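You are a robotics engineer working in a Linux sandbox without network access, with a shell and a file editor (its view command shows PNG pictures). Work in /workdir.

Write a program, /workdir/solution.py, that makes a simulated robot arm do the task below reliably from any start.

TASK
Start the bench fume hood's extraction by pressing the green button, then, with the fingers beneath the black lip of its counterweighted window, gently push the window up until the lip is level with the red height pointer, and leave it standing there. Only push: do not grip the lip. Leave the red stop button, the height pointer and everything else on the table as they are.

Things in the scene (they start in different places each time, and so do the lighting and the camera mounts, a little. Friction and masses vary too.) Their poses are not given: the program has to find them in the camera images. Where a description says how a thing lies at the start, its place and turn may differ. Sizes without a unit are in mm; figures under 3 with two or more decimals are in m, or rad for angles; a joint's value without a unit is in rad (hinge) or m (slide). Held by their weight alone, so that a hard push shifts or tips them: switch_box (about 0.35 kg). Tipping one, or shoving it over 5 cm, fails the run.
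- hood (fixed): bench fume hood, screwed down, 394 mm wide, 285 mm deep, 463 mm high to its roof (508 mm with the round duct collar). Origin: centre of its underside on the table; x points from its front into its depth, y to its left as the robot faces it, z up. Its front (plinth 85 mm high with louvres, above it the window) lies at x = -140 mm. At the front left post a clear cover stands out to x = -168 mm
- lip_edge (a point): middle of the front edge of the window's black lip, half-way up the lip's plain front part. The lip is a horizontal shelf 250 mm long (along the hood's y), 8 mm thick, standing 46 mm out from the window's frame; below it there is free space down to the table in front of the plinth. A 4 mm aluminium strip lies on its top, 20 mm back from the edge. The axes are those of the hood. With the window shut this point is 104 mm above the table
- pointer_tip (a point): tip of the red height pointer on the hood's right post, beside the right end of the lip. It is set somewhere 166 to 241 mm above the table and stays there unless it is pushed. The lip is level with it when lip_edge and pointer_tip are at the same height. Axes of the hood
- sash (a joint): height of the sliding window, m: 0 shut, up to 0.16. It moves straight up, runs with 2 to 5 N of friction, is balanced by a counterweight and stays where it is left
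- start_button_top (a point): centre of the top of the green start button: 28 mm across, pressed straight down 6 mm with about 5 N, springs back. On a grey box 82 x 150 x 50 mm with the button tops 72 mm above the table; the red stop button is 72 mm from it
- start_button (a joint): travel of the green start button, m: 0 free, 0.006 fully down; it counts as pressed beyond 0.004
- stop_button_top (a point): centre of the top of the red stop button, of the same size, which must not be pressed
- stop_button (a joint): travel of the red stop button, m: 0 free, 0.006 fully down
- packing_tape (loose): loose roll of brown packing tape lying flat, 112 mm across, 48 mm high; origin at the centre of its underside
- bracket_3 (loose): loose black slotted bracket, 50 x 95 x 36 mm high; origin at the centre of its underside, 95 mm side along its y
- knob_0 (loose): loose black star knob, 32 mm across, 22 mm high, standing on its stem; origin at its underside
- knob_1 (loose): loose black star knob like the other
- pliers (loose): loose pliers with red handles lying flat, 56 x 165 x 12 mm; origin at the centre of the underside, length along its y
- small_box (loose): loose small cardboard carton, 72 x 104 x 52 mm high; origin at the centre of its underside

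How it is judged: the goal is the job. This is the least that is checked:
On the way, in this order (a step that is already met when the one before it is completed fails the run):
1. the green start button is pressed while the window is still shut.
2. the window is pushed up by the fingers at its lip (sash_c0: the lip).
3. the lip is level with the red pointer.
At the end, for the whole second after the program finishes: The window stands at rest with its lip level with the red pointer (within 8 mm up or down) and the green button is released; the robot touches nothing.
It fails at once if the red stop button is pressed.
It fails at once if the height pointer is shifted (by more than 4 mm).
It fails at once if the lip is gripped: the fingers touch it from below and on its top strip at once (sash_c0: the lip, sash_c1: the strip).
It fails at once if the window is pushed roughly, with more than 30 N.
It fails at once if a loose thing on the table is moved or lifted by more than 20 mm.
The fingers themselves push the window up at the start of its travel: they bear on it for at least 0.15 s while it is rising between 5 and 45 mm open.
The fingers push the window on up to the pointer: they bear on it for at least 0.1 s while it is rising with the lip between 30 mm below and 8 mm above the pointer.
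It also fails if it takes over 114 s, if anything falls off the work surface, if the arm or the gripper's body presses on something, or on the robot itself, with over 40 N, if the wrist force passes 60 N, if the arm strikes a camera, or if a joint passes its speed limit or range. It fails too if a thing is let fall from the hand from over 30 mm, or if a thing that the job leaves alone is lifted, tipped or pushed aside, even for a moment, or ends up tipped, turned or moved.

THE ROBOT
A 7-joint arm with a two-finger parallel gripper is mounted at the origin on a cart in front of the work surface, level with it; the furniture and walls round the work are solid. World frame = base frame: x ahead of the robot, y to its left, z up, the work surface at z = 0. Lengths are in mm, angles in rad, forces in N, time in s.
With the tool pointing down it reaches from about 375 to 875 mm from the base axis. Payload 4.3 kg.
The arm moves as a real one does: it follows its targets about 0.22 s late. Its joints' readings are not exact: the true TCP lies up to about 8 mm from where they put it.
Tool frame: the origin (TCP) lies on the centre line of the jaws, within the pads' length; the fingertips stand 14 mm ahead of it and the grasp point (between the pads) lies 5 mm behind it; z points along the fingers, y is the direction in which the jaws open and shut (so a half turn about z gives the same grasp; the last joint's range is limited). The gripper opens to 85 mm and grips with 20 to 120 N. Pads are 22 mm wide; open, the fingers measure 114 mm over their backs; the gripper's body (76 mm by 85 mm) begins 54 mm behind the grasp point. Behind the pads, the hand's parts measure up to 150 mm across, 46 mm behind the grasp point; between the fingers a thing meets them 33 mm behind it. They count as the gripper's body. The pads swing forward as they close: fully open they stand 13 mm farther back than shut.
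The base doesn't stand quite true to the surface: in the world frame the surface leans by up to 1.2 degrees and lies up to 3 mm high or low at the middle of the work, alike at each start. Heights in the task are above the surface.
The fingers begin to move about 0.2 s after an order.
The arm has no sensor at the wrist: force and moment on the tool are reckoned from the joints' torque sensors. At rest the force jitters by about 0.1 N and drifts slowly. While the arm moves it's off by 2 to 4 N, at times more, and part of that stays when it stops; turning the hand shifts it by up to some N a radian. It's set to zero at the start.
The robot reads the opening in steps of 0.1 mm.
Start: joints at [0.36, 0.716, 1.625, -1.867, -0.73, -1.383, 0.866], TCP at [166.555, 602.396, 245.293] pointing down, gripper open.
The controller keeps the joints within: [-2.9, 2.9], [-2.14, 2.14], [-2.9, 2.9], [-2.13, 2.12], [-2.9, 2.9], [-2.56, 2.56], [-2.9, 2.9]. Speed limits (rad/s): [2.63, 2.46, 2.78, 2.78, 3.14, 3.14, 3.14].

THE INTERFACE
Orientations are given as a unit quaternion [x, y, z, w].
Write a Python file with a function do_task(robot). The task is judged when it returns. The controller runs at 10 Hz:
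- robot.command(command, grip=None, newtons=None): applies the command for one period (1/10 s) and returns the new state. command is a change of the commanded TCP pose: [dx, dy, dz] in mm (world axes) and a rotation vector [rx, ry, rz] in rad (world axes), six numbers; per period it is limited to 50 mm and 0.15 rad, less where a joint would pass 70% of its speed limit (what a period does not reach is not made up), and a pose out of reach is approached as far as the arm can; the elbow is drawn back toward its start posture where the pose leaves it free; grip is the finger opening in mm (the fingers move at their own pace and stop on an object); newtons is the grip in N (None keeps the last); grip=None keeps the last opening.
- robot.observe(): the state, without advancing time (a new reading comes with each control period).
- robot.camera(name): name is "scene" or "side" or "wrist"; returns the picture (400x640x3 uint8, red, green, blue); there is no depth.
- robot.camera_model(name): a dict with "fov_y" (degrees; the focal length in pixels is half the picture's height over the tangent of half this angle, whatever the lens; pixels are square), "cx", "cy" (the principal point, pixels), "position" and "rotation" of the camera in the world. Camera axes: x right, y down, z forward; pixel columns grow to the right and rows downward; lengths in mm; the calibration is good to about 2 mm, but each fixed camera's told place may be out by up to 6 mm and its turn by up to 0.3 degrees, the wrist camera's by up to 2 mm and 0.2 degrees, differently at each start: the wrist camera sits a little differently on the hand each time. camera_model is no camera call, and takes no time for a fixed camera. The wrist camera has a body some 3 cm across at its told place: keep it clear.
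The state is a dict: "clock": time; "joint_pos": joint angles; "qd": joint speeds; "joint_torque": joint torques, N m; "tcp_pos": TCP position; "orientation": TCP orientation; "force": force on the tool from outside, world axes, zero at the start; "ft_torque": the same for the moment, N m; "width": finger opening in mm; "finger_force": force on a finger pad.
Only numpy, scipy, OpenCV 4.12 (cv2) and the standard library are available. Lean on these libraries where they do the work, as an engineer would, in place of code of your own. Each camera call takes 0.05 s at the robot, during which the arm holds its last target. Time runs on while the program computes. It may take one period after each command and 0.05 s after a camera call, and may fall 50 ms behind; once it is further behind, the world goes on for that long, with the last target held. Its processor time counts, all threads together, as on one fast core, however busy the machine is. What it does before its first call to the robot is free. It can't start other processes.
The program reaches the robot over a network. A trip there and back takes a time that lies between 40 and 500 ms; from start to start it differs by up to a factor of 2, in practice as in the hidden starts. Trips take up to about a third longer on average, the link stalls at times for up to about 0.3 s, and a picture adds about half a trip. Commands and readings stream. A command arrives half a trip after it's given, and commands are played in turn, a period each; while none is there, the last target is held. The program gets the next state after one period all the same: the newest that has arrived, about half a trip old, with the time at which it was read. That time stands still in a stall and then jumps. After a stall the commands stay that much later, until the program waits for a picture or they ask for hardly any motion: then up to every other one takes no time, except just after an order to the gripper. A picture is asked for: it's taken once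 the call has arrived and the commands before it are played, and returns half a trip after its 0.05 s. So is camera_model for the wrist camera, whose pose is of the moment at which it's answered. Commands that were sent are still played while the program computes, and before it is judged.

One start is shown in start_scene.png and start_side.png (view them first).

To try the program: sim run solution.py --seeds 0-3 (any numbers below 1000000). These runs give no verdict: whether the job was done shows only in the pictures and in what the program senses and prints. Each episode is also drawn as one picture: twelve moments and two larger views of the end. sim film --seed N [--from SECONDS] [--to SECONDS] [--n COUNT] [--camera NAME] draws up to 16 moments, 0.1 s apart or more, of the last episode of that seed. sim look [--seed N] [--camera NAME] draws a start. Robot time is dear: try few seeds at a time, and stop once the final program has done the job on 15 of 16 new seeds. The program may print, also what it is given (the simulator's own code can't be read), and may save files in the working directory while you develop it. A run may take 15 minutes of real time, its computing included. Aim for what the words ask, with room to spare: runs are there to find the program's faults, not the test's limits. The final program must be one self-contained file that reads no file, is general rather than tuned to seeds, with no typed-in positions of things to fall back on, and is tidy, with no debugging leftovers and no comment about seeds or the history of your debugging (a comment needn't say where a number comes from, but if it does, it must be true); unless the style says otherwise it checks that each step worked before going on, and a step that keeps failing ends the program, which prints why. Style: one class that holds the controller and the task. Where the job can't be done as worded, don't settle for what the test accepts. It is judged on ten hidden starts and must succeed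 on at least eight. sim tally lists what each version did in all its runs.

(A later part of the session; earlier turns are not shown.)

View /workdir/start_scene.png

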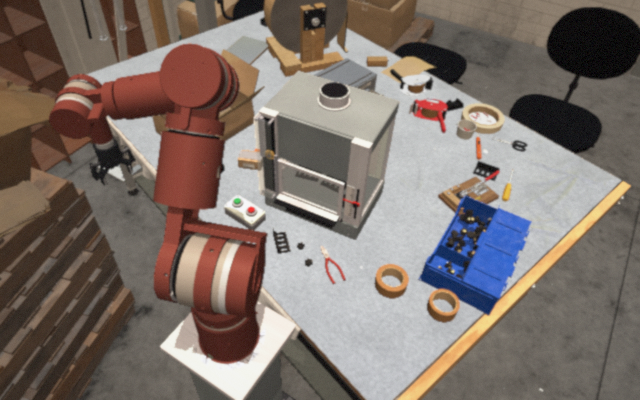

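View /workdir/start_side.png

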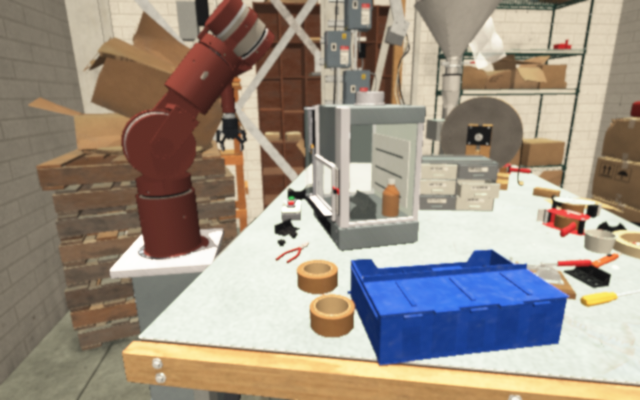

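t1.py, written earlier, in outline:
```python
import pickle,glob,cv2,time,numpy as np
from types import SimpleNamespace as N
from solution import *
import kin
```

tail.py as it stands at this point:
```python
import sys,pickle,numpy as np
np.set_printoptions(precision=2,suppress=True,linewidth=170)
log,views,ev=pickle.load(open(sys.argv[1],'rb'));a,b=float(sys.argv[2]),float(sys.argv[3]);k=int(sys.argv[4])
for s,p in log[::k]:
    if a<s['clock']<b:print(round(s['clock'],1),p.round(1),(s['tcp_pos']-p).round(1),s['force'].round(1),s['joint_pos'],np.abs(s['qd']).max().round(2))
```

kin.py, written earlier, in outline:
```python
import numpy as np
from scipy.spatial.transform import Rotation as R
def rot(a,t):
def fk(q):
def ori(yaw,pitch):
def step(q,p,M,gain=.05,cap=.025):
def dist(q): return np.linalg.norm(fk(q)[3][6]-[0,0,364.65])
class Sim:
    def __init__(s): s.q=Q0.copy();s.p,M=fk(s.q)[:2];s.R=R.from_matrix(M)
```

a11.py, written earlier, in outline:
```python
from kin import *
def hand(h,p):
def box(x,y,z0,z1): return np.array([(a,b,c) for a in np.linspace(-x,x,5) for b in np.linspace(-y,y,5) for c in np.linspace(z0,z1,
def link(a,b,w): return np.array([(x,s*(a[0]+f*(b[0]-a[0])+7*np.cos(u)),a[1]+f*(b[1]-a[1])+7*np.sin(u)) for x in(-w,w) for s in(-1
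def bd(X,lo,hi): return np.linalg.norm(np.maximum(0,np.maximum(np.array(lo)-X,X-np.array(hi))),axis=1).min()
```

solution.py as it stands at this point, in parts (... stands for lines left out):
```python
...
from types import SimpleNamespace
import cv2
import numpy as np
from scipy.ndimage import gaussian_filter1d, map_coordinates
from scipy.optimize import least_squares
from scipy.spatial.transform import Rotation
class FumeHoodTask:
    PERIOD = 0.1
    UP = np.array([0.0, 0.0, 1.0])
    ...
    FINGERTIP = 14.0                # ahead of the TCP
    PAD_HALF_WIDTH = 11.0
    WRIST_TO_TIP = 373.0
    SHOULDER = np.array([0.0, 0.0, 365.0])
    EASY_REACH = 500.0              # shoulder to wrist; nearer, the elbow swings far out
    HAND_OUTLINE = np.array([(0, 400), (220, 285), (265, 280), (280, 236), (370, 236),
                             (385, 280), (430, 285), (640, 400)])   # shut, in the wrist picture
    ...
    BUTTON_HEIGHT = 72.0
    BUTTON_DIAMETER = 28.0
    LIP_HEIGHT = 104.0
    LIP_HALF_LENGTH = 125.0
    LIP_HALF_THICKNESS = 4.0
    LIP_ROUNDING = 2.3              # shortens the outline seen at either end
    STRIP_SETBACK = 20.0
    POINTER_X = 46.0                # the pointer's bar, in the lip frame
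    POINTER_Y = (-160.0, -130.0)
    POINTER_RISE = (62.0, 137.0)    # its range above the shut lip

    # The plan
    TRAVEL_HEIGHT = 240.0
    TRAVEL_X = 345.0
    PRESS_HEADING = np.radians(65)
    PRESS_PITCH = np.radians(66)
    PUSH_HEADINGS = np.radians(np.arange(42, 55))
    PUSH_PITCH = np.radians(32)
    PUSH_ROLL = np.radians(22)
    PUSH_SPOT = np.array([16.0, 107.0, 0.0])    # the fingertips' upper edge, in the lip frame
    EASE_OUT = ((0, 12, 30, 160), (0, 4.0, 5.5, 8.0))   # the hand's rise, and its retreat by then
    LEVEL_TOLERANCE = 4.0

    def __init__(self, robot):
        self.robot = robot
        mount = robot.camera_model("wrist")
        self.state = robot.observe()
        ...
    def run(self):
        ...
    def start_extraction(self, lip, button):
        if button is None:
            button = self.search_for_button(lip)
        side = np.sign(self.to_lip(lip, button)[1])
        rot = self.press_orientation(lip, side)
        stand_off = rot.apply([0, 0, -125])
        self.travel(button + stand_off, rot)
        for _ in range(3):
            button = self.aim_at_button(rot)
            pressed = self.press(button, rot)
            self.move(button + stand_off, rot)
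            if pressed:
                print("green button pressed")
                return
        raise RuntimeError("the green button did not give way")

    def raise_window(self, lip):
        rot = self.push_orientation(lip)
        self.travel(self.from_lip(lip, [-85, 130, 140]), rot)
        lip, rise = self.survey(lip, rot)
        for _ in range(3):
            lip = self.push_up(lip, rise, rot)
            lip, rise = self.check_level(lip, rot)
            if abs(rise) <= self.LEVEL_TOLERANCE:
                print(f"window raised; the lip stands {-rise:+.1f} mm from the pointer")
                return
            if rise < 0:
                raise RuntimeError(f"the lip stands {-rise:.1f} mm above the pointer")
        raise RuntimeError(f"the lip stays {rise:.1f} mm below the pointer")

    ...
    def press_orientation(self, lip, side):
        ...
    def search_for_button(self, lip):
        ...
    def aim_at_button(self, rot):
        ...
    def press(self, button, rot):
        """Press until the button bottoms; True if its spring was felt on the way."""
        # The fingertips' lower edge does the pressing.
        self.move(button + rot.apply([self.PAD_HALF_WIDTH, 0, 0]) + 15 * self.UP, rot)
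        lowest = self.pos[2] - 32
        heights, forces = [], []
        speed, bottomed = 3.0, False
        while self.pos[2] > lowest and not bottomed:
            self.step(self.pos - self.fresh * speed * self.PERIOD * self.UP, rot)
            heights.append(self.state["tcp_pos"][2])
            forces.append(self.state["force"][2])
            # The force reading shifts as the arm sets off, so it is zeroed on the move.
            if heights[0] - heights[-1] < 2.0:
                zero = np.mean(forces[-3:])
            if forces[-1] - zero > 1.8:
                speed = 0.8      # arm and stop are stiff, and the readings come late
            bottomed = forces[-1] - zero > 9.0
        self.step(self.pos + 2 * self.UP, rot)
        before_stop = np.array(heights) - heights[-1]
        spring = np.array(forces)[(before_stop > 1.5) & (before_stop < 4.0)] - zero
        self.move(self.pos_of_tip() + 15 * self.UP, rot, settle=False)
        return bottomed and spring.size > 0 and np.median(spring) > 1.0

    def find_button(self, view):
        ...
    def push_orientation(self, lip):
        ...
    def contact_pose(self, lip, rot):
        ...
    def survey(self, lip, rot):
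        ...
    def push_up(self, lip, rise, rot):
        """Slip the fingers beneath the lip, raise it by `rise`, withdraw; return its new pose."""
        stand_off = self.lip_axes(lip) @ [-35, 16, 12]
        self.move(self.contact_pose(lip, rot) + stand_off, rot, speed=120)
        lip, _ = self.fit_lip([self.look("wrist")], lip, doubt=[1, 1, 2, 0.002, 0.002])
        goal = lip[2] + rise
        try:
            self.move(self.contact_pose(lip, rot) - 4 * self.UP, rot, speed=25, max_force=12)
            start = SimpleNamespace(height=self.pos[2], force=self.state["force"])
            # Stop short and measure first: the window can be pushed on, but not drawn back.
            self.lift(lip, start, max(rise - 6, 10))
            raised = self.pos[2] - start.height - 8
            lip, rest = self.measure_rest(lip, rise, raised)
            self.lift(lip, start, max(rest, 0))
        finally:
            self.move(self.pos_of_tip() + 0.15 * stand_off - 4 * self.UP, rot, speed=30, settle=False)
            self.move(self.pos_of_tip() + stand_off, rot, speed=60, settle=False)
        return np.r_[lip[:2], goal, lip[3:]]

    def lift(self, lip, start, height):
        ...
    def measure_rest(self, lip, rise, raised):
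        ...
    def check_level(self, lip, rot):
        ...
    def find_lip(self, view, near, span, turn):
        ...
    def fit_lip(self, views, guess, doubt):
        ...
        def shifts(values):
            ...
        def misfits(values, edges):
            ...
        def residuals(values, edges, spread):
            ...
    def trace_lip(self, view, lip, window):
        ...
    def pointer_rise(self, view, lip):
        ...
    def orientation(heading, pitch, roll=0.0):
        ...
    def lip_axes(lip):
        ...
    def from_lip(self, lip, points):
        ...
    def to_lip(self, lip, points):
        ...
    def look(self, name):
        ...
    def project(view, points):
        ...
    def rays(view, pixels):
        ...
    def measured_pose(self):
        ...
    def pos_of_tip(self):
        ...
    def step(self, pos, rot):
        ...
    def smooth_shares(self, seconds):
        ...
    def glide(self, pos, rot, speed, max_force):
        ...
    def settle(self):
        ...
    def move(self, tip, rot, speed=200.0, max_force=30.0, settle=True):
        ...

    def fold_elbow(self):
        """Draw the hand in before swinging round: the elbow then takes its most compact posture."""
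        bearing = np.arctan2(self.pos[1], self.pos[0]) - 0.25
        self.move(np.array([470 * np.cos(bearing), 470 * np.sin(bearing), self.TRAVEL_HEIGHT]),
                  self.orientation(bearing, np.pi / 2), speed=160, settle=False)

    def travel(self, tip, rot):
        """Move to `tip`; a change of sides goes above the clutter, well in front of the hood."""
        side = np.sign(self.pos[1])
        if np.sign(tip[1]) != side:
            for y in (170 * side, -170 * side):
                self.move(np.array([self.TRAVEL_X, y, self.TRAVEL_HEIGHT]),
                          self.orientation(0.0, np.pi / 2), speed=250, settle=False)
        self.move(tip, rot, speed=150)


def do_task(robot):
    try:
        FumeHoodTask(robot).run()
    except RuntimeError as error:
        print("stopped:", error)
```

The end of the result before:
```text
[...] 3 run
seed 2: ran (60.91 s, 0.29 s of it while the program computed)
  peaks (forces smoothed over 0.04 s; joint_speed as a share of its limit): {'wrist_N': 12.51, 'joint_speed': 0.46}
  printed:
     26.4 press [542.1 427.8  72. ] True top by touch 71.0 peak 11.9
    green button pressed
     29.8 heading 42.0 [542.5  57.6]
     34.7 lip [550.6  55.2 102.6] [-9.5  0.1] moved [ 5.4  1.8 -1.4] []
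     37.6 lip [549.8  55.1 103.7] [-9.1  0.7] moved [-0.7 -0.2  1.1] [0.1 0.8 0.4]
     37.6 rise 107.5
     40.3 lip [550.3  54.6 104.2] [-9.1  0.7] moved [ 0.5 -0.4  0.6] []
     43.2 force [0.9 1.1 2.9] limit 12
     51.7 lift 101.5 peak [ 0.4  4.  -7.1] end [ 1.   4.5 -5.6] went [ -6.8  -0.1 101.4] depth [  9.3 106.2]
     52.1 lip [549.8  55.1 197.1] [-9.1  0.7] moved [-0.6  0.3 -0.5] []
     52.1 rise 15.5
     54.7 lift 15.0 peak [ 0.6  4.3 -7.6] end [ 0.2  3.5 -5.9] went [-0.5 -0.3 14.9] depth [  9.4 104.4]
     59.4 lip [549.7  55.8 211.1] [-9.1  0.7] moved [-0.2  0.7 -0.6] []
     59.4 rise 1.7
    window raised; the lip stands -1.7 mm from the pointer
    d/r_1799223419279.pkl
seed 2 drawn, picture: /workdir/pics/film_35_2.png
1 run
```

```bash
cd /workdir; cat > gap.py <<'E'
from t1 import *
import sys,matplotlib;matplotlib.use('Agg');import matplotlib.pyplot as plt
fs=sys.argv[1:];fig,ax=plt.subplots(len(fs),2,figsize=(16,3*len(fs)),squeeze=False)
for f,a in zip(fs,ax):
    log,views,ev=pickle.load(open(f,'rb'));vs=[v for v in views if v.lip is not None];l=vs[2].lip;A=T.lip_axes(l);t0,c=[e for e in ev if e[0]>=vs[2].t][0]
    S=[s for s,p in log if t0<s['clock']<t0+8];t=np.array([s['clock'] for s in S]);P=np.array([s['tcp_pos']-c for s in S])@A;F=np.array([s['force']-S[0]['force'] for s in S])@A
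    n=Rotation.from_quat(S[0]['orientation']).apply([0,0,1])@A;sl=n[2]/n[0]
    a[0].plot(t,P);a[0].plot(t,P[:,2]-sl*P[:,0],'k');a[0].set_ylim(-12,12);a[0].grid();a[1].plot(t,F);a[1].plot(t,P[:,2]-sl*P[:,0],'k');a[1].set_ylim(-10,10);a[1].grid()
plt.tight_layout();plt.savefig('m.png')
E
python3 gap.py d/r_1799223179869.pkl d/r_1799223211209.pkl d/r_1799223233435.pkl d/r_1799223419279.pkl; python3 tail.py d/r_1799223233435.pkl 0 42 8
```

View /workdir/m.png

```text
0.6 [166.9 601.3 244.9] [-0.3  0.9 -0. ] [-0.1 -0.  -0.1] [ 0.36  0.72  1.62 -1.87 -0.73 -1.38  0.87] 0.0
1.4 [188.8 537.6 247.9] [-14.2  42.   -1.3] [-1.7  0.7 -1.7] [ 0.3   0.68  1.66 -1.93 -0.7  -1.35  0.89] 0.24
2.2 [222.9 438.7 252.6] [-21.3  47.5  -4.1] [-0.9 -0.8 -1.7] [ 0.03  0.45  1.73 -2.12 -0.47 -1.14  0.81] 0.91
3.0 [234.1 407.5 254.1] [0.6 7.9 2.7] [-0.3  0.8 -1.3] [ 0.3   0.14  1.06 -2.12 -0.15 -0.95  0.39] 0.3
3.8 [247.7 399.2 256. ] [-8.6  8.2  0.4] [-0.2 -1.3 -3.4] [ 0.39  0.13  0.93 -2.12 -0.17 -0.94  0.49] 0.4
4.6 [274.3 383.1 259.6] [-14.4  13.7   1.2] [-3.4 -2.3  0.2] [ 0.58  0.14  0.73 -2.12 -0.29 -0.93  1.01] 0.88
5.4 [303.1 365.6 263.6] [-18.8  -1.6  -7.1] [-4.3 -2.5 -1.6] [ 0.69  0.2   0.64 -2.11 -0.45 -1.04  1.77] 0.87
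6.2 [322.6 353.7 266.3] [-12.7  -3.4  -5.4] [-6.4 -1.2 -2.2] [ 0.75  0.29  0.57 -2.01 -0.5  -1.19  2.33] 0.49
7.2 [326.4 351.5 266.8] [-0.2 -0.7  0. ] [-7.8 -2.3 -2.5] [ 0.72  0.34  0.59 -1.94 -0.51 -1.27  2.57] 0.02
8.0 [326.4 351.5 266.8] [0.  0.4 0.2] [-7.4 -1.6 -2.5] [ 0.67  0.33  0.64 -1.95 -0.51 -1.28  2.59] 0.06
9.2 [336.4 373.6 255. ] [ -9.5 -21.1  12.5] [-7.8 -1.7 -1.9] [ 0.64  0.33  0.69 -1.96 -0.52 -1.29  2.6 ] 0.05
10.0 [372.6 452.2 211.2] [-18.4 -39.8  22. ] [-6.8 -1.5 -1.6] [ 0.61  0.5   0.78 -1.84 -0.63 -1.35  2.69] 0.29
11.0 [382.6 474.  199. ] [-0.5 -0.4  0.7] [-7.4 -1.3 -1. ] [ 0.62  0.67  0.84 -1.68 -0.75 -1.43  2.73] 0.01
11.8 [382.6 474.  199. ] [0.6 1.  0.6] [-8.1 -1.7 -1.3] [ 0.61  0.67  0.86 -1.68 -0.76 -1.44  2.74] 0.02
12.9 [389.5 462.  139.8] [-6.9 10.7 48.7] [-7.1 -2.1  0.4] [ 0.6   0.68  0.87 -1.7  -0.77 -1.43  2.75] 0.19
13.9 [391.6 457.6 119.8] [ 0.2 -1.5  0.2] [-7.9 -1.8 -2.3] [ 0.6   0.76  0.81 -1.77 -0.85 -1.31  2.81] 0.01
15.0 [402.4 438.8 111.6] [-11.5  17.4   7.3] [-7.3 -1.9 -2.3] [ 0.6   0.76  0.81 -1.77 -0.85 -1.31  2.81] 0.01
16.0 [413.9 421.5 104.3] [-0.3  0.8  0.2] [-6.2 -0.6 -1. ] [ 0.54  0.75  0.79 -1.84 -0.88 -1.24  2.8 ] 0.01
16.8 [413.8 421.7 102.8] [0.1 0.2 1.5] [-6.8 -0.8 -1.2] [ 0.54  0.75  0.78 -1.84 -0.88 -1.24  2.8 ] 0.0
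17.6 [413.8 421.7 100.4] [ 0.3 -0.8  1.1] [-6.4 -1.2 -0.1] [ 0.54  0.76  0.78 -1.84 -0.88 -1.24  2.8 ] 0.0
18.4 [413.8 421.7  99.4] [ 0.9 -1.   0.3] [-6.7 -1.1  0.5] [ 0.54  0.76  0.78 -1.84 -0.88 -1.24  2.81] 0.0
19.2 [413.8 421.7  98.7] [ 0.2 -0.1  0.3] [-6.3 -0.8  0.3] [ 0.55  0.76  0.78 -1.84 -0.89 -1.23  2.81] 0.0
20.0 [413.8 421.7  98.1] [ 0.2 -0.1  0.3] [-6.3 -0.9  0.1] [ 0.55  0.76  0.78 -1.84 -0.89 -1.23  2.81] 0.0
20.8 [413.8 421.7  97.4] [-0.  -0.4  0.2] [-6.3 -0.9  0. ] [ 0.55  0.76  0.78 -1.84 -0.89 -1.23  2.81] 0.0
21.6 [413.8 421.7  96.8] [ 0.  -0.3  0.2] [-6.4 -0.7 -0.2] [ 0.55  0.76  0.78 -1.84 -0.89 -1.23  2.81] 0.0
22.4 [413.8 421.7  96.2] [ 0.1 -0.3  0.2] [-6.6 -0.4 -0.3] [ 0.55  0.76  0.78 -1.84 -0.89 -1.23  2.81] 0.0
23.2 [413.8 421.7  95.5] [ 0.1 -0.2  0.3] [-6.7 -0.6 -0.3] [ 0.55  0.77  0.78 -1.84 -0.89 -1.23  2.81] 0.0
24.0 [413.8 421.7  94.9] [ 0.1 -0.2  0.3] [-6.7 -0.7 -0.3] [ 0.55  0.77  0.78 -1.84 -0.89 -1.23  2.81] 0.0
24.8 [413.8 421.7  94.2] [ 0.2 -0.1  0.3] [-6.6 -0.6 -0.1] [ 0.55  0.77  0.77 -1.84 -0.89 -1.23  2.81] 0.0
25.6 [413.8 421.7  93.6] [ 0.2 -0.1  0.3] [-6.8 -0.7 -0.2] [ 0.55  0.77  0.77 -1.84 -0.89 -1.23  2.81] 0.0
26.4 [413.8 421.7  93. ] [ 0.2 -0.   0.3] [-7.  -0.7 -0.1] [ 0.55  0.77  0.77 -1.84 -0.89 -1.23  2.81] 0.0
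27.2 [413.8 421.7  92.3] [0.3 0.  0.4] [-7.4 -0.4  0.1] [ 0.55  0.77  0.77 -1.84 -0.89 -1.23  2.81] 0.0
28.0 [413.8 421.7  91.7] [ 0.  -0.4  0.2] [-6.9 -0.2 -0.2] [ 0.55  0.77  0.77 -1.84 -0.89 -1.23  2.81] 0.0
28.8 [413.8 421.7  91. ] [ 0.  -0.3  0.2] [-7.  -0.1 -0. ] [ 0.55  0.77  0.77 -1.84 -0.9  -1.22  2.81] 0.0
29.6 [413.8 421.7  90.4] [ 0.1 -0.3  0.2] [-7.  -0.5 -0.1] [ 0.55  0.77  0.77 -1.84 -0.9  -1.22  2.81] 0.0
30.4 [413.8 421.7  89.8] [ 0.1 -0.2  0.3] [-7.1 -0.3 -0.1] [ 0.55  0.77  0.77 -1.84 -0.9  -1.22  2.82] 0.0
31.2 [413.8 421.7  89.1] [ 0.1 -0.2  0.3] [-7.1 -0.1  0.1] [ 0.55  0.78  0.77 -1.84 -0.9  -1.22  2.82] 0.0
32.0 [413.8 421.7  88.5] [ 0.2 -0.1  0.3] [-7.5 -0.2  0. ] [ 0.55  0.78  0.77 -1.84 -0.9  -1.22  2.82] 0.0
32.8 [413.8 421.7  87.8] [ 0.2 -0.1  0.3] [-7.5 -0.1 -0.1] [ 0.55  0.78  0.77 -1.84 -0.9  -1.22  2.82] 0.0
33.6 [413.8 421.7  87.2] [ 0.2 -0.1  0.3] [-7.6 -0.8  1. ] [ 0.55  0.78  0.77 -1.84 -0.9  -1.22  2.82] 0.0
34.4 [413.8 421.7  86.6] [ 0.2 -0.   0.3] [-7.9 -1.4  1.3] [ 0.55  0.78  0.77 -1.84 -0.9  -1.22  2.82] 0.0
35.2 [413.8 421.7  85.9] [ 0.  -0.3  0.2] [-6.2  0.6  1.3] [ 0.56  0.78  0.77 -1.84 -0.9  -1.22  2.82] 0.0
36.0 [413.8 421.7  85.3] [ 0.  -0.3  0.2] [-7.4 -1.   1.2] [ 0.56  0.78  0.77 -1.84 -0.9  -1.22  2.82] 0.01
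36.8 [413.8 421.7  84.7] [-0.1 -0.3  0.3] [-6.4 -1.4  1.6] [ 0.56  0.78  0.76 -1.84 -0.9  -1.22  2.82] 0.01
37.6 [413.8 421.7  84.1] [ 0.2 -0.2  0.3] [-8.7 -0.3  2. ] [ 0.56  0.78  0.76 -1.84 -0.9  -1.22  2.82] 0.0
38.4 [413.8 421.7  83.4] [ 0.1 -0.2  0.3] [-5.8 -1.8  2.2] [ 0.56  0.78  0.76 -1.84 -0.9  -1.21  2.82] 0.01
39.2 [413.8 421.7  82.8] [ 0.  -0.1  0.3] [-6.4  0.9  2.4] [ 0.56  0.79  0.76 -1.84 -0.9  -1.21  2.82] 0.0
40.0 [413.8 421.7  82.2] [ 0.2 -0.1  0.3] [-8.1  0.1  2.8] [ 0.56  0.79  0.76 -1.84 -0.91 -1.21  2.82] 0.01
40.8 [413.8 421.7  81.5] [ 0.2 -0.1  0.3] [-5.3 -2.1  3.3] [ 0.56  0.79  0.76 -1.84 -0.91 -1.21  2.82] 0.01
41.6 [413.8 421.7  90.6] [ 0.3 -0.2 -9.2] [-8.1 -0.8 10.8] [ 0.56  0.79  0.76 -1.84 -0.91 -1.21  2.82] 0.0
Traceback (most recent call last):
  File "/workdir/gap.py", line 2, in <module>
    import sys,matplotlib;matplotlib.use('Agg');import matplotlib.pyplot as plt
    ^^^^^^^^^^^^^^^^^^^^^
ModuleNotFoundError: No module named 'matplotlib'
```

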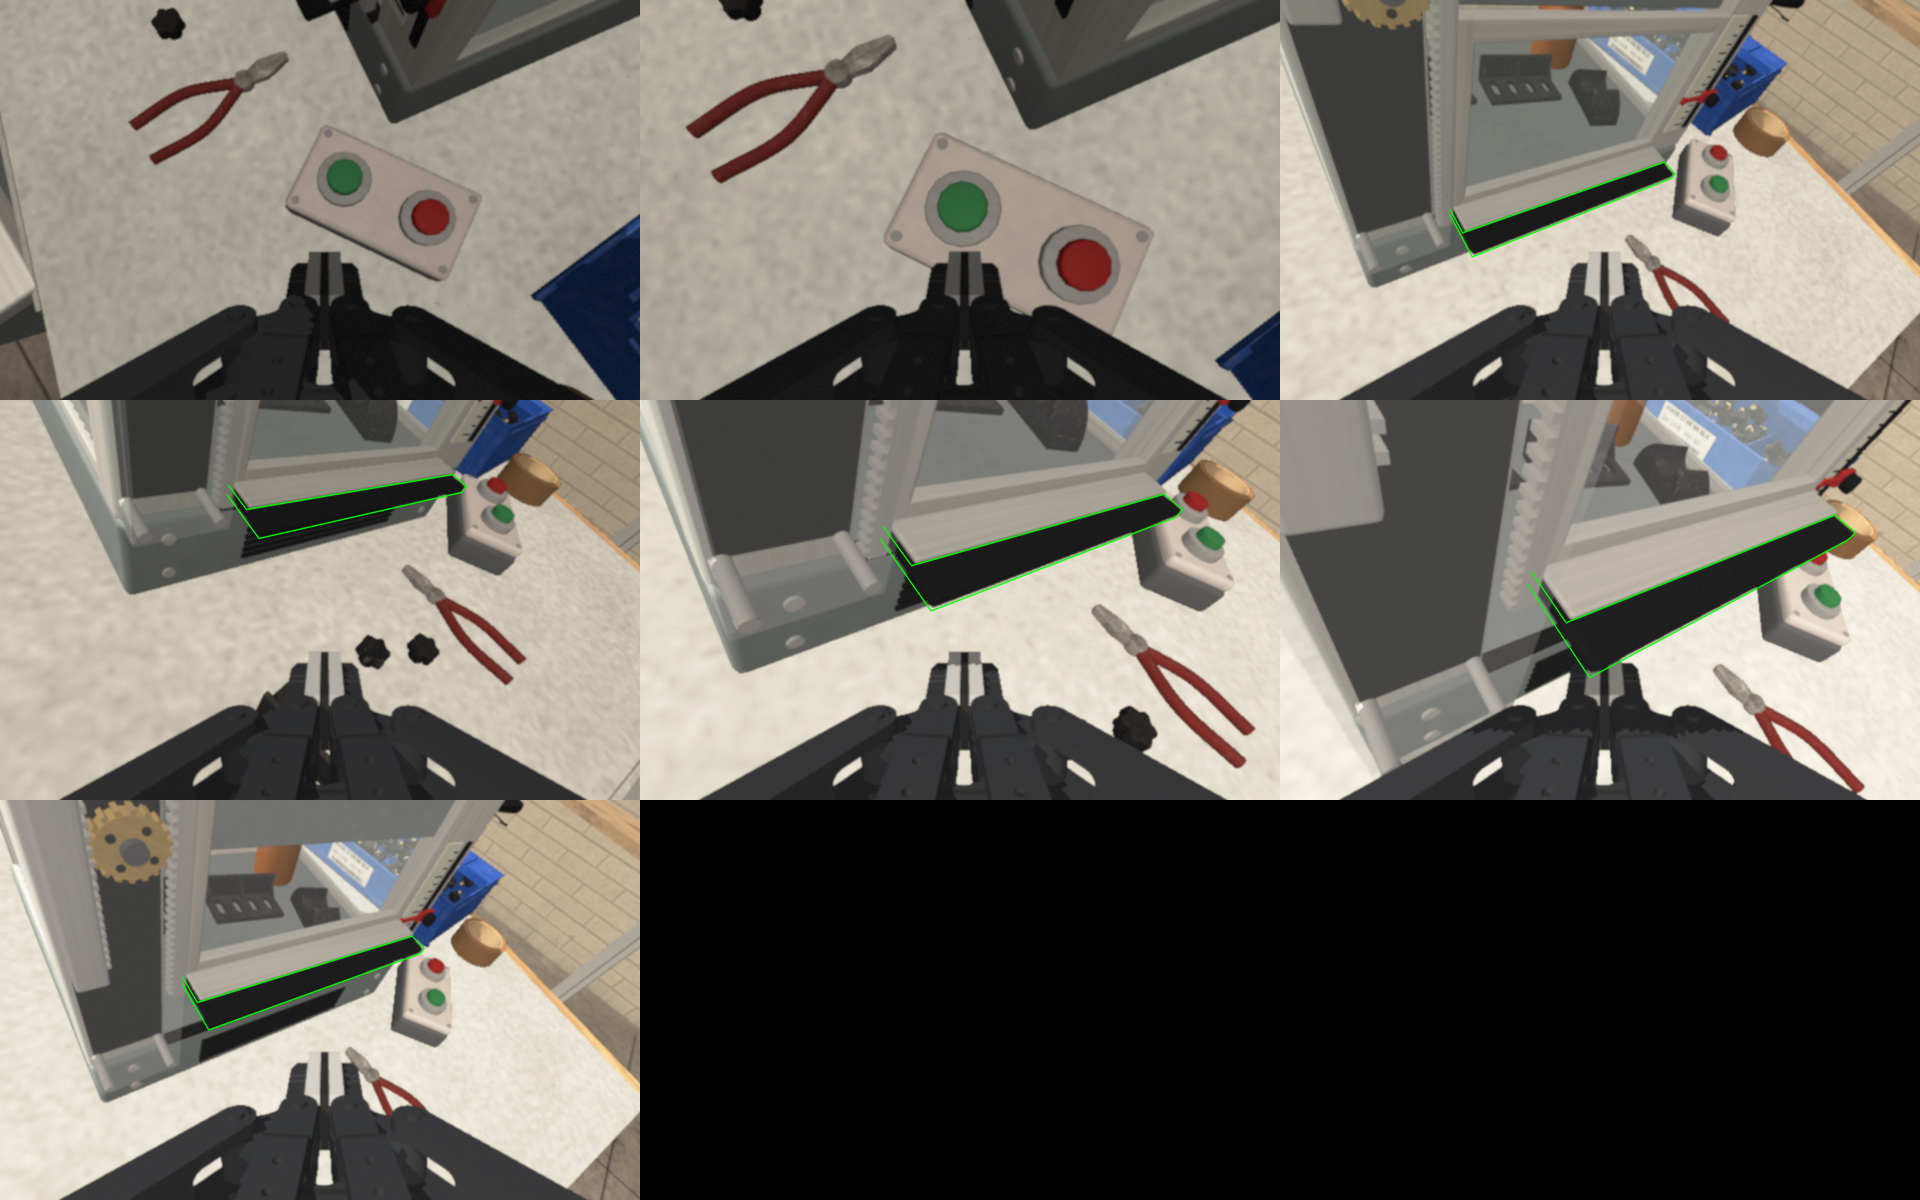

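```bash
cd /workdir; cat > gap.py <<'E'
from t1 import *
import sys
np.set_printoptions(precision=1)
for f in sys.argv[1:]:
    log,views,ev=pickle.load(open(f,'rb'));vs=[v for v in views if v.lip is not None];l=vs[2].lip;A=T.lip_axes(l);t0,c=[e for e in ev if e[0]>=vs[2].t][0]
    S=[s for s,p in log if t0<s['clock']<t0+9];t=np.array([s['clock'] for s in S]);P=np.array([s['tcp_pos']-c for s in S])@A;F=np.array([s['force']-S[0]['force'] for s in S])@A
    n=Rotation.from_quat(S[0]['orientation']).apply([0,0,1])@A;g=P[:,2]-n[2]/n[0]*P[:,0];print(f);last=99
    for i in range(len(S)):
        if -9<g[i]<7 and abs(g[i]-last)>.5:last=g[i];print(round(t[i],1),P[i],'g %.1f'%g[i],F[i])
E
python3 gap.py d/r_1799223179869.pkl d/r_1799223211209.pkl d/r_1799223233435.pkl d/r_1799223419279.pkl
```

```text
d/r_1799223179869.pkl
39.7 [-8.7  3.6 -0.4] g -8.4 [-0.1  0.4  0.7]
39.8 [-7.1  2.8 -1.1] g -7.6 [0.2 0.4 1. ]
39.9 [-5.6  2.1 -1.7] g -6.9 [-0.6  0.5  0.8]
40.0 [-4.2  1.5 -2.3] g -6.2 [-0.6  0.6  1.2]
40.1 [-3.1  1.  -2.8] g -5.7 [-0.5  0.7  1.1]
40.5 [-0.1 -0.5 -4.1] g -4.2 [0.1 0.9 0.5]
41.8 [ 0.4 -0.3 -3.7] g -3.3 [ 0.3  0.5 -0.1]
41.9 [ 0.7  0.5 -2.6] g -1.9 [-1.2 -3.4 -5.8]
42.0 [ 0.7  0.8 -1.7] g -1.1 [-0.8 -2.7 -4.7]
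42.1 [ 0.4  0.8 -0.8] g -0.4 [ 0.9 -0.9 -5. ]
42.2 [-0.4  0.4  0.5] g 0.1 [ 1.4  1.2 -5.9]
42.3 [-1.5 -0.1  2. ] g 0.6 [ 1.4  0.1 -5.7]
42.5 [-2.8 -0.2  4.5] g 1.9 [ 0.4 -0.8 -6.1]
42.6 [-3.1 -0.3  6.2] g 3.3 [ 0.7  0.5 -5.6]
42.7 [-3.5 -0.4  7.7] g 4.5 [ 0.4  0.1 -5.8]
42.8 [-3.8 -0.5  9.3] g 5.8 [ 0.4 -0.3 -5.9]
d/r_1799223211209.pkl
49.4 [-8.8  3.6  0.2] g -8.7 [-2.4  1.1  0.1]
49.5 [-7.   2.7 -0.2] g -7.4 [-1.9  1.3 -0.6]
49.6 [-5.5  2.  -0.6] g -6.2 [-2.   1.9 -0.2]
49.7 [-4.1  1.3 -0.8] g -4.9 [-1.1  2.   0. ]
49.8 [-2.5  0.5 -0.9] g -3.4 [-1.9  2.3 -0.1]
49.9 [-1.6  0.1 -1.2] g -2.8 [-5.   3.3 -0.6]
50.2 [-0.2 -0.5 -4. ] g -4.2 [-1.3  1.4  0.2]
50.6 [ 0.7  1.  -4.1] g -3.4 [-0.9  0.6  0.5]
51.0 [ 0.2  0.4 -4.3] g -4.1 [-0.6  0.9 -0.5]
52.2 [-0.5 -0.5 -2.9] g -3.4 [-0.3  1.1 -1.1]
52.4 [-0.8 -0.5 -2. ] g -2.9 [-0.5  0.9 -2.3]
52.6 [-1.2 -0.4 -1.1] g -2.3 [-0.4  1.7 -3.6]
52.7 [-1.4 -0.6 -0.4] g -1.8 [-0.4  2.3 -3.1]
52.8 [-1.6 -0.7  0.4] g -1.2 [ 0.1  3.  -3.3]
52.9 [-1.8 -1.   1.2] g -0.7 [ 0.2  3.  -3.5]
53.0 [-2.2 -1.3  2.2] g -0.1 [ 0.4  2.5 -3.5]
53.2 [-3.  -2.   3.9] g 0.9 [ 1.4  2.  -4.2]
53.4 [-4.3 -1.2  5.9] g 1.5 [ 1.7 -0.2 -3.7]
53.6 [-5.1 -0.2  7.8] g 2.6 [ 0.8 -0.5 -4.6]
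53.7 [-5.  -0.2  9.7] g 4.6 [-0.4 -0.  -3.9]
d/r_1799223233435.pkl
56.8 [-7.5  3.4 -0.8] g -8.8 [ 0.  -0.1 -0.5]
56.9 [-5.9  2.6 -1.5] g -7.8 [ 0.4 -0.6 -0.9]
57.0 [-4.7  1.9 -2. ] g -7.0 [ 0.6 -0.7 -0.3]
57.1 [-3.4  1.3 -2.6] g -6.2 [ 0.3 -0.3 -0.1]
57.2 [-2.5  0.8 -3. ] g -5.6 [ 0.6 -0.3  0.1]
57.3 [-1.5  0.4 -3.4] g -5.1 [ 0.7 -0.6  0.3]
57.6 [-0.1 -0.4 -4. ] g -4.1 [ 0.3 -0.8  0.8]
59.0 [ 0.4 -0.3 -3.7] g -3.3 [ 0.3 -1.1  0.2]
59.1 [ 0.6  0.4 -3. ] g -2.3 [-0.3 -2.3 -1.1]
59.2 [ 0.9  1.  -2.3] g -1.4 [-1.8 -3.4 -3.2]
59.3 [ 0.9  1.3 -1.3] g -0.4 [-1.2 -1.7 -3.2]
59.6 [-1.6 -0.3  2.3] g 0.5 [ 1.3  0.8 -3.3]
59.7 [-2.2 -0.3  3.6] g 1.3 [ 1.   0.3 -3.4]
59.8 [-2.6 -0.3  4.7] g 1.9 [ 1.2  0.3 -3.8]
59.9 [-3.1 -0.4  5.9] g 2.5 [ 1.2  0.7 -3.5]
60.0 [-3.5 -0.4  7. ] g 3.3 [ 1.2  0.8 -3.8]
60.1 [-3.7 -0.5  8.4] g 4.4 [ 1.1  1.2 -4. ]
60.2 [-3.9 -0.5 10. ] g 5.8 [ 1.3  0.9 -4. ]
d/r_1799223419279.pkl
42.5 [-12.4   5.4   1.2] g -9.0 [0.1 1.5 2.2]
42.6 [-10.6   4.6   0.4] g -8.3 [0.7 1.3 2.8]
42.8 [-8.8  3.7 -0.4] g -7.6 [0.2 1.4 1.8]
42.8 [-7.3  3.  -1.1] g -7.0 [-0.3  1.2  2.3]
42.9 [-5.8  2.3 -1.7] g -6.5 [-0.7  0.7  2. ]
43.0 [-4.4  1.6 -2.4] g -5.9 [-0.6  0.7  2. ]
43.2 [-2.2  0.6 -3.3] g -5.1 [-0.8  0.6  1.3]
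43.6 [-0.1 -0.5 -4.2] g -4.3 [-0.1  1.4  1.9]
45.0 [ 0.5 -0.2 -3.5] g -3.1 [-0.1  0.6  1.6]
45.1 [ 1.   0.2 -1.8] g -1.0 [0.2 1.4 1.4]
45.2 [ 0.9  0.1 -0.5] g 0.2 [ 0.3  3.5 -3.3]
45.3 [ 0.7 -0.3  0.5] g 1.1 [-0.2  3.9 -2.2]
45.7 [-2.4 -1.2  4.1] g 2.2 [ 1.4 -0.1 -3.1]
45.8 [-2.8 -1.   5.2] g 3.0 [ 1.6  0.6 -3.5]
45.9 [-3.2 -0.9  6.4] g 3.9 [ 1.2  1.  -3.4]
46.0 [-3.5 -0.9  7.8] g 5.0 [ 1.6  1.6 -3.8]
46.1 [-3.8 -0.8  9.1] g 6.0 [ 1.9  0.4 -4.2]
```

```bash
cd /workdir; python3 - <<'E'
s=open('solution.py').read()
def rep(a,b):
    global s
    assert s.count(a)==1,a
    s=s.replace(a,b)
rep("[16.0, 107.0, 0.0]","[14.0, 110.0, 0.0]")
rep("    EASE_OUT = ((0, 12, 30, 160), (0, 4.0, 5.5, 8.0))","    PUSH_GAP = 7.0                  # below the lip, as they slip in\n    EASE_OUT = ((0, 14, 32, 160), (0, 3.5, 5.0, 7.5))")
rep("self.contact_pose(lip, rot) - 4 * self.UP","self.contact_pose(lip, rot) - self.PUSH_GAP * self.UP")
rep("max(rise - 6, 10)","max(rise - 4, 10)");rep("start.height - 8","start.height - 9")
rep("[-35, 16, 12]","[-35, 16, 8]")
rep("heights[-1] < 2.0","heights[-1] < 5.0");rep("            if forces[-1] - zero > 1.8:","            elif forces[-1] - zero > 1.8:");rep("zero > 9.0","zero > 10.0")
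rep("np.radians(65)","np.radians(58)")
open('solution.py','w').write(s)
E
cat solution.py wrap.txt > probe.py; cat >> probe.py <<'E'
def lift(s,lip,start,h):
    z0=s.state['tcp_pos'][2]
    for i in range(130):
        s.step(s.pos-.15*s.UP,s.rot);f=s.state['force']-start.force
        if i%4==0:print(round(z0-s.state['tcp_pos'][2],1),f)
        if f[2]>4.5:break
    raise RuntimeError('probe')
Dev.lift=lift
E
sim run probe.py --seeds 7
cat > a13.py <<'E'
from kin import *
from t1 import T
import itertools
from multiprocessing import Pool
np.set_printoptions(precision=2,suppress=True,linewidth=190)
def f(a):
    (gx,gy),yaw=a;g=np.array([gx,gy,72.]);side=np.sign(gy);s=Sim();res=[];Q=[];Pm=[]
    def go(t,r,v): res.append(s.go(np.array(t)-r.apply([0,0,14]),r,v=v,w=.09,hold=3,show=False));Q.append(s.q);Pm.append(fk(s.q)[3])
    b=np.arctan2(602,166)-.25;go([470*np.cos(b),470*np.sin(b),240],T.orientation(b,np.pi/2),16)
    r=T.orientation(D(yaw)-side*T.PRESS_HEADING,T.PRESS_PITCH);dn=T.orientation(0,np.pi/2)
    if side<0:go([345,170,240],dn,25);go([345,-170,240],dn,25)
    go(g+r.apply([0,0,-125]),r,15);go(g,r,10);k=len(Q)-1;go(g+r.apply([0,0,-125]),r,20)
    if side<0:go([345,-170,240],dn,25);go([345,170,240],dn,25)
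    go([430,160,244],T.orientation(D(-48),T.PUSH_PITCH,-T.PUSH_ROLL),15)
    return f'{a} err {np.max(res,0)} press q {Q[k]} J6 {Pm[k][5].round()} wrist {Pm[k][6].round()} elbow {Pm[k][3].round()} end q3 {Q[-1][2]:.2f}'
for r in Pool(4).map(f,list(itertools.product([(340,-230),(340,-350),(530,-240),(530,-350),(350,240),(350,440),(550,300),(550,450)],(-12,12)))):print(r)
E
OMP_NUM_THREADS=1 python3 a13.py
```

```text
seed 7: ran (57.03 s, 0.28 s of it while the program computed)
  peaks (forces smoothed over 0.04 s; joint_speed as a share of its limit): {'wrist_N': 16.68, 'joint_speed': 0.54}
  printed:
     23.8 press [475.5 281.6  72. ] True top by touch 71.0 peak 15.6
     25.0 force [  3.3  -2.5 -18.1] limit 30.0
    green button pressed
     26.8 heading 48.0 [476.7  23. ]
     31.0 lip [489.5  28.4 101.4] [-6.3  0.2] moved [ 9.1 -2.3 -2.6] []
     33.9 lip [488.7  28.7 103.3] [-5.7  1. ] moved [-0.8  0.2  1.9] [-0.3  0.7  0.4]
     33.9 rise 85.5
     37.0 lip [489.2  29.  104. ] [-5.7  1. ] moved [0.5 0.4 0.7] []
     39.9 force [1.9 1.2 0.3] limit 12
    0.0 [ 0.1  0.1 -0.2]
    0.1 [ 0.2 -0.1 -0.3]
    0.7 [ 0.2 -0.4  0.1]
    1.3 [ 0.1 -0.3 -0.1]
    1.8 [ 0.3 -0.7 -0.6]
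    2.4 [-0.  -1.  -0.7]
    3.0 [-0.3 -1.1 -0.6]
    3.5 [-0.6 -0.8 -0.5]
    4.1 [-0.4 -0.6 -1. ]
    4.7 [-0.3 -0.6 -0.9]
    5.3 [-0.2 -0.7 -0.9]
    5.8 [-0.3 -0.8 -1. ]
    6.4 [-0.2 -0.9 -1.1]
    7.0 [ 0.1 -0.5 -1.4]
    7.6 [-0.  -0.8 -1.4]
    8.2 [ 0.3 -1.1 -1.9]
    8.8 [ 0.  -1.  -2.2]
    9.7 [ 0.2 -1.  -1.8]
    10.3 [ 0.4 -0.8 -2.2]
    10.9 [ 0.  -0.4 -2. ]
    11.4 [ 0.4 -0.3 -2.2]
    12.0 [ 0.5 -0.2 -1.7]
    12.6 [ 0.9 -0.2 -1.7]
    13.2 [ 1.3 -0.3 -1.9]
    13.8 [ 1.1 -0.9 -1.7]
    14.4 [ 1.1 -0.8 -1.4]
    14.9 [ 0.7 -0.6 -1.3]
    15.5 [ 0.9 -0.7 -0.9]
    16.1 [ 1.  -0.2 -0.6]
    16.7 [ 0.9 -0.8 -0.8]
    17.3 [ 0.7 -1.  -0.4]
    17.9 [ 0.6 -0.8 -1. ]
    18.7 [ 0.1 -0.5 -0.9]
    stopped: probe
    d/r_1799223660930.pkl
seed 7 drawn, picture: /workdir/pics/film_36_7.png
1 run
((340, -230), -12) err [0.   1.81] press q [-0.93  0.56  0.06 -2.1   0.67 -0.65 -2.26] J6 [ 300. -334.  434.] wrist [ 235. -339.  413.] elbow [ 245. -142.  782.] end q3 -0.74
((340, -230), 12) err [0.01 1.59] press q [-1.08  0.56  0.35 -2.07  0.3  -0.74 -2.22] J6 [ 345. -340.  435.] wrist [ 288. -373.  413.] elbow [ 220. -179.  781.] end q3 -0.74
((340, -350), -12) err [0.01 1.85] press q [-1.38  0.6   0.5  -1.99  0.22 -0.7  -1.92] J6 [ 293. -433.  439.] wrist [ 235. -459.  413.] elbow [ 162. -250.  772.] end q3 -0.74
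((340, -350), 12) err [0.01 1.71] press q [-1.47  0.66  0.72 -1.93 -0.06 -0.88 -1.99] J6 [ 334. -448.  438.] wrist [ 288. -493.  413.] elbow [ 142. -289.  753.] end q3 -0.74
((530, -240), -12) err [0.01 1.59] press q [-1.06  0.63  0.64 -1.95  0.09 -0.56 -1.41] J6 [ 460. -296.  440.] wrist [ 425. -349.  413.] elbow [ 239. -200.  761.] end q3 -0.74
((530, -240), 12) err [0.01 1.71] press q [-1.16  0.73  0.83 -1.84 -0.13 -0.81 -1.59] J6 [ 501. -323.  441.] wrist [ 478. -383.  413.] elbow [ 233. -255.  732.] end q3 -0.74
((530, -350), -12) err [0.01 2.  ] press q [-1.29  0.74  0.81 -1.8  -0.15 -0.73 -1.34] J6 [ 456. -404.  440.] wrist [ 425. -459.  413.] elbow [ 199. -289.  727.] end q3 -0.74
((530, -350), 12) err [0.01 2.3 ] press q [-1.34  0.86  0.98 -1.66 -0.32 -1.02 -1.57] J6 [ 500. -433.  441.] wrist [ 478. -493.  413.] elbow [ 195. -338.  684.] end q3 -0.74
((350, 240), -12) err [0.01 1.59] press q [ 0.91  0.62  0.11 -2.12 -0.58 -0.76  2.72] J6 [230. 385. 401.] wrist [298. 383. 413.] elbow [ 89. 293. 766.] end q3 -0.44
((350, 240), 12) err [0.01 1.59] press q [ 1.38  0.76 -0.42 -2.12 -0.27 -0.44  2.1 ] J6 [182. 364. 388.] wrist [245. 349. 413.] elbow [-44. 355. 720.] end q3 -0.59
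((350, 440), -12) err [0.   1.59] press q [ 0.82  0.78  0.52 -1.72 -0.66 -1.18  2.89] J6 [230. 574. 406.] wrist [298. 583. 413.] elbow [155. 329. 714.] end q3 -0.44
((350, 440), 12) err [0.   1.59] press q [ 0.64  0.73  0.8  -1.99 -0.96 -1.15  2.82] J6 [184. 518. 404.] wrist [245. 549. 413.] elbow [197. 285. 731.] end q3 -0.44
((550, 300), -12) err [0.01 2.16] press q [ 0.3   0.81  0.73 -1.76 -0.93 -1.22  2.7 ] J6 [430. 446. 401.] wrist [498. 443. 413.] elbow [309. 211. 703.] end q3 -0.44
((550, 300), 12) err [0.01 1.62] press q [ 0.3   0.73  0.69 -1.97 -1.1  -1.01  2.49] J6 [378. 398. 396.] wrist [445. 409. 413.] elbow [282. 201. 732.] end q3 -0.44
((550, 450), -12) err [0.01 2.  ] press q [ 0.47  1.    0.85 -1.37 -0.97 -1.49  2.7 ] J6 [430. 596. 401.] wrist [498. 593. 413.] elbow [320. 286. 630.] end q3 -0.44
((550, 450), 12) err [0.01 1.73] press q [ 0.42  0.91  0.86 -1.63 -1.1  -1.3   2.48] J6 [378. 549. 395.] wrist [445. 559. 413.] elbow [311. 260. 665.] end q3 -0.44
```

```bash
cd /workdir; python3 - <<'E'
s=open('solution.py').read()
def rep(a,b,n=1):
    global s
    assert s.count(a)==n,a
    s=s.replace(a,b)
rep("self.travel(","self.travel(lip, ",3)
rep("    TRAVEL_X = 345.0\n","    TRAVEL_X = 345.0                # farther out, the elbow leaves its compact posture\n    LANE = -115.0                   # in the lip frame: the whole hand clears the hood's front\n")
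i=s.index("    def travel(");j=s.index("def do_task")
s=s[:i]+'''    def travel(self, lip, tip, rot):
        """Move to `tip` above the clutter, going round the hood's corners by the lane in front."""
        here, there = self.to_lip(lip, self.pos_of_tip()), self.to_lip(lip, tip)
        if here[0] > self.LANE + 40:
            self.move(self.from_lip(lip, [self.LANE, *here[1:]]), self.rot, settle=False)
        if here[1] * there[1] < 0:
            for y in np.sign(here[1]) * np.array([180, -180]):
                via = self.from_lip(lip, [self.LANE, y, self.TRAVEL_HEIGHT - self.LIP_HEIGHT])
                via[0] = min(via[0], self.TRAVEL_X)
                self.move(via, self.orientation(0.0, np.pi / 2), speed=250, settle=False)
        if there[0] > self.LANE + 40:
            self.move(self.from_lip(lip, [self.LANE, *there[1:]]), rot, speed=150, settle=False)
        self.move(tip, rot, speed=150)


'''+s[j:]
rep("""            self.travel(lip, self.from_lip(lip, [-120, 300 * side, 150]),
                        self.press_orientation(lip, side))""","""            self.travel(lip, self.from_lip(lip, [self.LANE, 300 * side, 150]),
                        self.press_orientation(lip, side))""")
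open('solution.py','w').write(s)
E
cat > a14.py <<'E'
import kin,numpy as np
from solution import *
from a11 import parts,bd
from multiprocessing import Pool
np.set_printoptions(precision=2,suppress=True,linewidth=190)
H=np.vstack([v[::3] for v in parts.values()])-[0,0,-14]
class M(FumeHoodTask):
    def __init__(s,lip):
        s.q=kin.Q0.copy();s.pos,m=kin.fk(s.q)[:2];s.rot=Rotation.from_matrix(m);s.state=dict(force=np.zeros(3));s.lip=lip;s.c=s.w=999;s.e=s.sp=s.n=0;s.ey=0;s.el=999
    def step(s,p,r):
        q=kin.step(s.q,p,r.as_matrix());s.sp=max(s.sp,np.abs(q-s.q).max()*10);s.q=q;s.pos,s.rot=p,r;pp,m,_,P=kin.fk(q);s.e=max(s.e,np.linalg.norm(pp-p));s.n+=1
        cl=lambda X:min(bd(X,(22,132,-25),(300,197,360)),bd(X,(46,-197,-104),(330,197,360)),bd(X,(28,-190,50),(50,-130,150)),bd(X,(0,-125,-4),(46,125,8)))
        s.c=min(s.c,cl(s.to_lip(s.lip,pp+H@m.T)));s.w=min(s.w,cl(s.to_lip(s.lip,np.vstack([P[5:7],np.linspace(P[4],P[5],5)])))-60);s.ey=max(s.ey,P[3:,1].max());s.el=min(s.el,P[3][2])
    def settle(s):
        for i in range(8):s.step(s.pos,s.rot)
        return True
def f(k):
    g=np.random.default_rng(k);ex=lambda a,b:g.choice([a,b,g.uniform(a,b)])
    lip=np.array([ex(455,595),ex(-25,110),104,ex(-.2,.2),0]);t=M(lip)
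    while 1:
        b=np.array([ex(350,545),ex(-335,-230) if k%2 else ex(250,430),72]);l=t.to_lip(lip,b)
        if l[0]<-50 or (l[1]<-232 and l[0]<0) or l[1]<-262 or l[1]>320 or (l[1]>260 and l[0]<-15):break
    t.fold_elbow();r=t.press_orientation(lip,np.sign(l[1]));so=r.apply([0,0,-125]);t.travel(lip,b+so,r);t.move(b+r.apply([-15,0,-45]),r);t.move(b+r.apply([11,0,0]),r);t.move(b+so,r)
    r=t.push_orientation(lip);t.travel(lip,t.from_lip(lip,[-85,130,140]),r);t.move(t.from_lip(lip,[-110,160,30]),r);c,w=t.c,t.w
    p=t.contact_pose(lip,r);t.move(p+t.lip_axes(lip)@[-35,16,8],r);t.move(p-7*t.UP,r);t.move(p+137*t.UP,r,speed=50);t.move(t.from_lip(lip,[-90,125,227]),r)
    return f'{lip[[0,1,3]]} btn {l[:2].round()} hand {c:.0f} wrist {w:.0f} err {t.e:.1f} sp {t.sp:.1f} ymax {t.ey:.0f} elbow z {t.el:.0f} T {t.n/10}'
for r in Pool(4).map(f,range(48)):print(r)
E
OMP_NUM_THREADS=1 python3 a14.py
```

```text
[595.  -25.   -0.2] btn [-142.  363.] hand 100 wrist 259 err 0.0 sp 1.5 ymax 602 elbow z 648 T 29.6
[526.66  -5.54  -0.2 ] btn [-108. -358.] hand 99 wrist 174 err 0.0 sp 1.7 ymax 602 elbow z 583 T 35.8
[455.  -25.    0.2] btn [-48. 290.] hand 73 wrist 192 err 0.0 sp 1.7 ymax 602 elbow z 225 T 28.1
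[455.  -25.   -0.2] btn [ -41. -325.] hand 66 wrist 144 err 0.0 sp 1.7 ymax 602 elbow z 577 T 37.0
[587.03 110.     0.2 ] btn [ 22. 322.] hand 81 wrist 142 err 0.0 sp 1.8 ymax 602 elbow z 463 T 31.0
[455.    44.57  -0.09] btn [ -72. -387.] hand 53 wrist 145 err 0.0 sp 1.9 ymax 602 elbow z 589 T 36.4
[595.  110.    0.2] btn [-67. 280.] hand 80 wrist 201 err 0.0 sp 2.0 ymax 602 elbow z 405 T 28.0
[542.51  79.72  -0.2 ] btn [-127. -342.] hand 100 wrist 197 err 0.0 sp 2.0 ymax 602 elbow z 644 T 35.6
[455.    18.03   0.2 ] btn [ 54. 409.] hand 101 wrist 145 err 0.0 sp 1.5 ymax 602 elbow z 354 T 32.4
[576.83 -25.     0.2 ] btn [ -91. -206.] hand 83 wrist 140 err 0.0 sp 1.6 ymax 602 elbow z 357 T 36.3
[455.   -25.    -0.14] btn [ 25. 463.] hand 101 wrist 132 err 0.0 sp 1.5 ymax 631 elbow z 612 T 32.9
[473.  110.    0.2] btn [-188. -309.] hand 42 wrist 142 err 0.0 sp 1.6 ymax 602 elbow z 564 T 36.3
[490.12   0.56   0.2 ] btn [139. 410.] hand 101 wrist 101 err 0.0 sp 1.5 ymax 602 elbow z 347 T 33.9
[576.07  84.49  -0.2 ] btn [-151. -393.] hand 100 wrist 224 err 0.0 sp 2.0 ymax 602 elbow z 624 T 36.1
[595.  110.    0.2] btn [-103.  269.] hand 100 wrist 217 err 0.0 sp 1.6 ymax 602 elbow z 405 T 27.9
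[551.98  21.49   0.2 ] btn [ -57. -245.] hand 57 wrist 128 err 0.0 sp 1.7 ymax 602 elbow z 394 T 36.3
[534.37 110.    -0.2 ] btn [-200.  102.] hand 100 wrist 238 err 0.0 sp 1.5 ymax 602 elbow z 627 T 28.1
[455.  -25.   -0.2] btn [ -62. -222.] hand 55 wrist 113 err 0.0 sp 1.6 ymax 602 elbow z 577 T 35.2
[455.    12.91  -0.17] btn [-54. 349.] hand 99 wrist 175 err 0.0 sp 1.6 ymax 602 elbow z 626 T 29.3
[595.    11.97   0.2 ] btn [-309. -291.] hand 101 wrist 219 err 0.0 sp 1.5 ymax 602 elbow z 391 T 36.3
[455.  110.   -0.2] btn [ 25. 332.] hand 91 wrist 88 err 0.0 sp 1.5 ymax 642 elbow z 649 T 31.7
[595.  110.   -0.2] btn [  31. -402.] hand 100 wrist 214 err 0.0 sp 1.8 ymax 602 elbow z 604 T 39.2
[595.  -25.   -0.2] btn [-104.  260.] hand 100 wrist 211 err 0.0 sp 1.5 ymax 602 elbow z 648 T 28.5
[595.  110.   -0.2] btn [  39. -446.] hand 100 wrist 227 err 0.0 sp 1.9 ymax 602 elbow z 604 T 40.0
[501.24 110.     0.2 ] btn [-120.  167.] hand 98 wrist 175 err 0.0 sp 1.5 ymax 602 elbow z 567 T 27.3
[477.5 -25.   -0.2] btn [ -84. -226.] hand 66 wrist 132 err 0.0 sp 1.7 ymax 602 elbow z 562 T 35.1
[595.   -25.     0.09] btn [-104.  400.] hand 100 wrist 269 err 0.0 sp 1.5 ymax 602 elbow z 421 T 29.5
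[455.  -25.    0.2] btn [ -13. -313.] hand 42 wrist 142 err 0.0 sp 3.1 ymax 602 elbow z 196 T 38.1
[455.    78.37  -0.2 ] btn [-137.  147.] hand 100 wrist 184 err 0.0 sp 1.5 ymax 602 elbow z 661 T 28.0
[595.  110.    0.2] btn [-329. -387.] hand 100 wrist 219 err 0.0 sp 1.9 ymax 602 elbow z 405 T 37.1
[488.01 110.    -0.2 ] btn [-163.  110.] hand 100 wrist 202 err 0.0 sp 1.5 ymax 602 elbow z 648 T 28.0
[595.  -25.    0.2] btn [-293. -251.] hand 101 wrist 219 err 0.0 sp 1.5 ymax 602 elbow z 360 T 36.3
[477.43 110.     0.2 ] btn [-97. 163.] hand 74 wrist 152 err 0.0 sp 1.5 ymax 602 elbow z 575 T 27.2
[595.  110.    0.2] btn [-122. -348.] hand 100 wrist 219 err 0.0 sp 2.1 ymax 602 elbow z 405 T 37.0
[455.     7.77  -0.2 ] btn [  4. 432.] hand 100 wrist 128 err 0.0 sp 1.5 ymax 638 elbow z 632 T 32.4
[502.31 110.    -0.2 ] btn [ -61. -466.] hand 75 wrist 164 err 0.0 sp 1.9 ymax 602 elbow z 644 T 37.6
[595.   110.    -0.04] btn [-158.  314.] hand 100 wrist 258 err 0.0 sp 1.5 ymax 606 elbow z 639 T 29.0
[595.  110.   -0.2] btn [-152. -485.] hand 100 wrist 240 err 0.0 sp 1.9 ymax 602 elbow z 604 T 37.6
[455.  -25.   -0.2] btn [-180.  398.] hand 100 wrist 237 err 0.0 sp 1.5 ymax 602 elbow z 627 T 30.0
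[455.   110.    -0.08] btn [ 123. -421.] hand 51 wrist 148 err 0.0 sp 2.0 ymax 602 elbow z 631 T 41.2
[455.   102.16   0.2 ] btn [-74. 166.] hand 52 wrist 132 err 0.0 sp 1.5 ymax 602 elbow z 557 T 27.2
[588.58  -7.99   0.2 ] btn [-221. -234.] hand 101 wrist 214 err 0.0 sp 1.5 ymax 602 elbow z 371 T 36.3
[595.  110.   -0.2] btn [-295.  223.] hand 100 wrist 254 err 0.0 sp 1.5 ymax 602 elbow z 599 T 29.4
[595.  -25.    0.2] btn [ -90. -191.] hand 82 wrist 137 err 0.0 sp 1.5 ymax 602 elbow z 360 T 36.3
[472.16 -25.     0.2 ] btn [-65. 294.] hand 87 wrist 200 err 0.0 sp 1.6 ymax 602 elbow z 277 T 28.1
[535.24 110.     0.2 ] btn [ -62. -356.] hand 83 wrist 172 err 0.0 sp 2.1 ymax 602 elbow z 539 T 37.0
[455.  -25.   -0.2] btn [-164.  363.] hand 100 wrist 237 err 0.0 sp 1.5 ymax 602 elbow z 627 T 29.6
[595.   37.8  -0.2] btn [-126. -299.] hand 100 wrist 208 err 0.0 sp 1.6 ymax 602 elbow z 641 T 35.2
```

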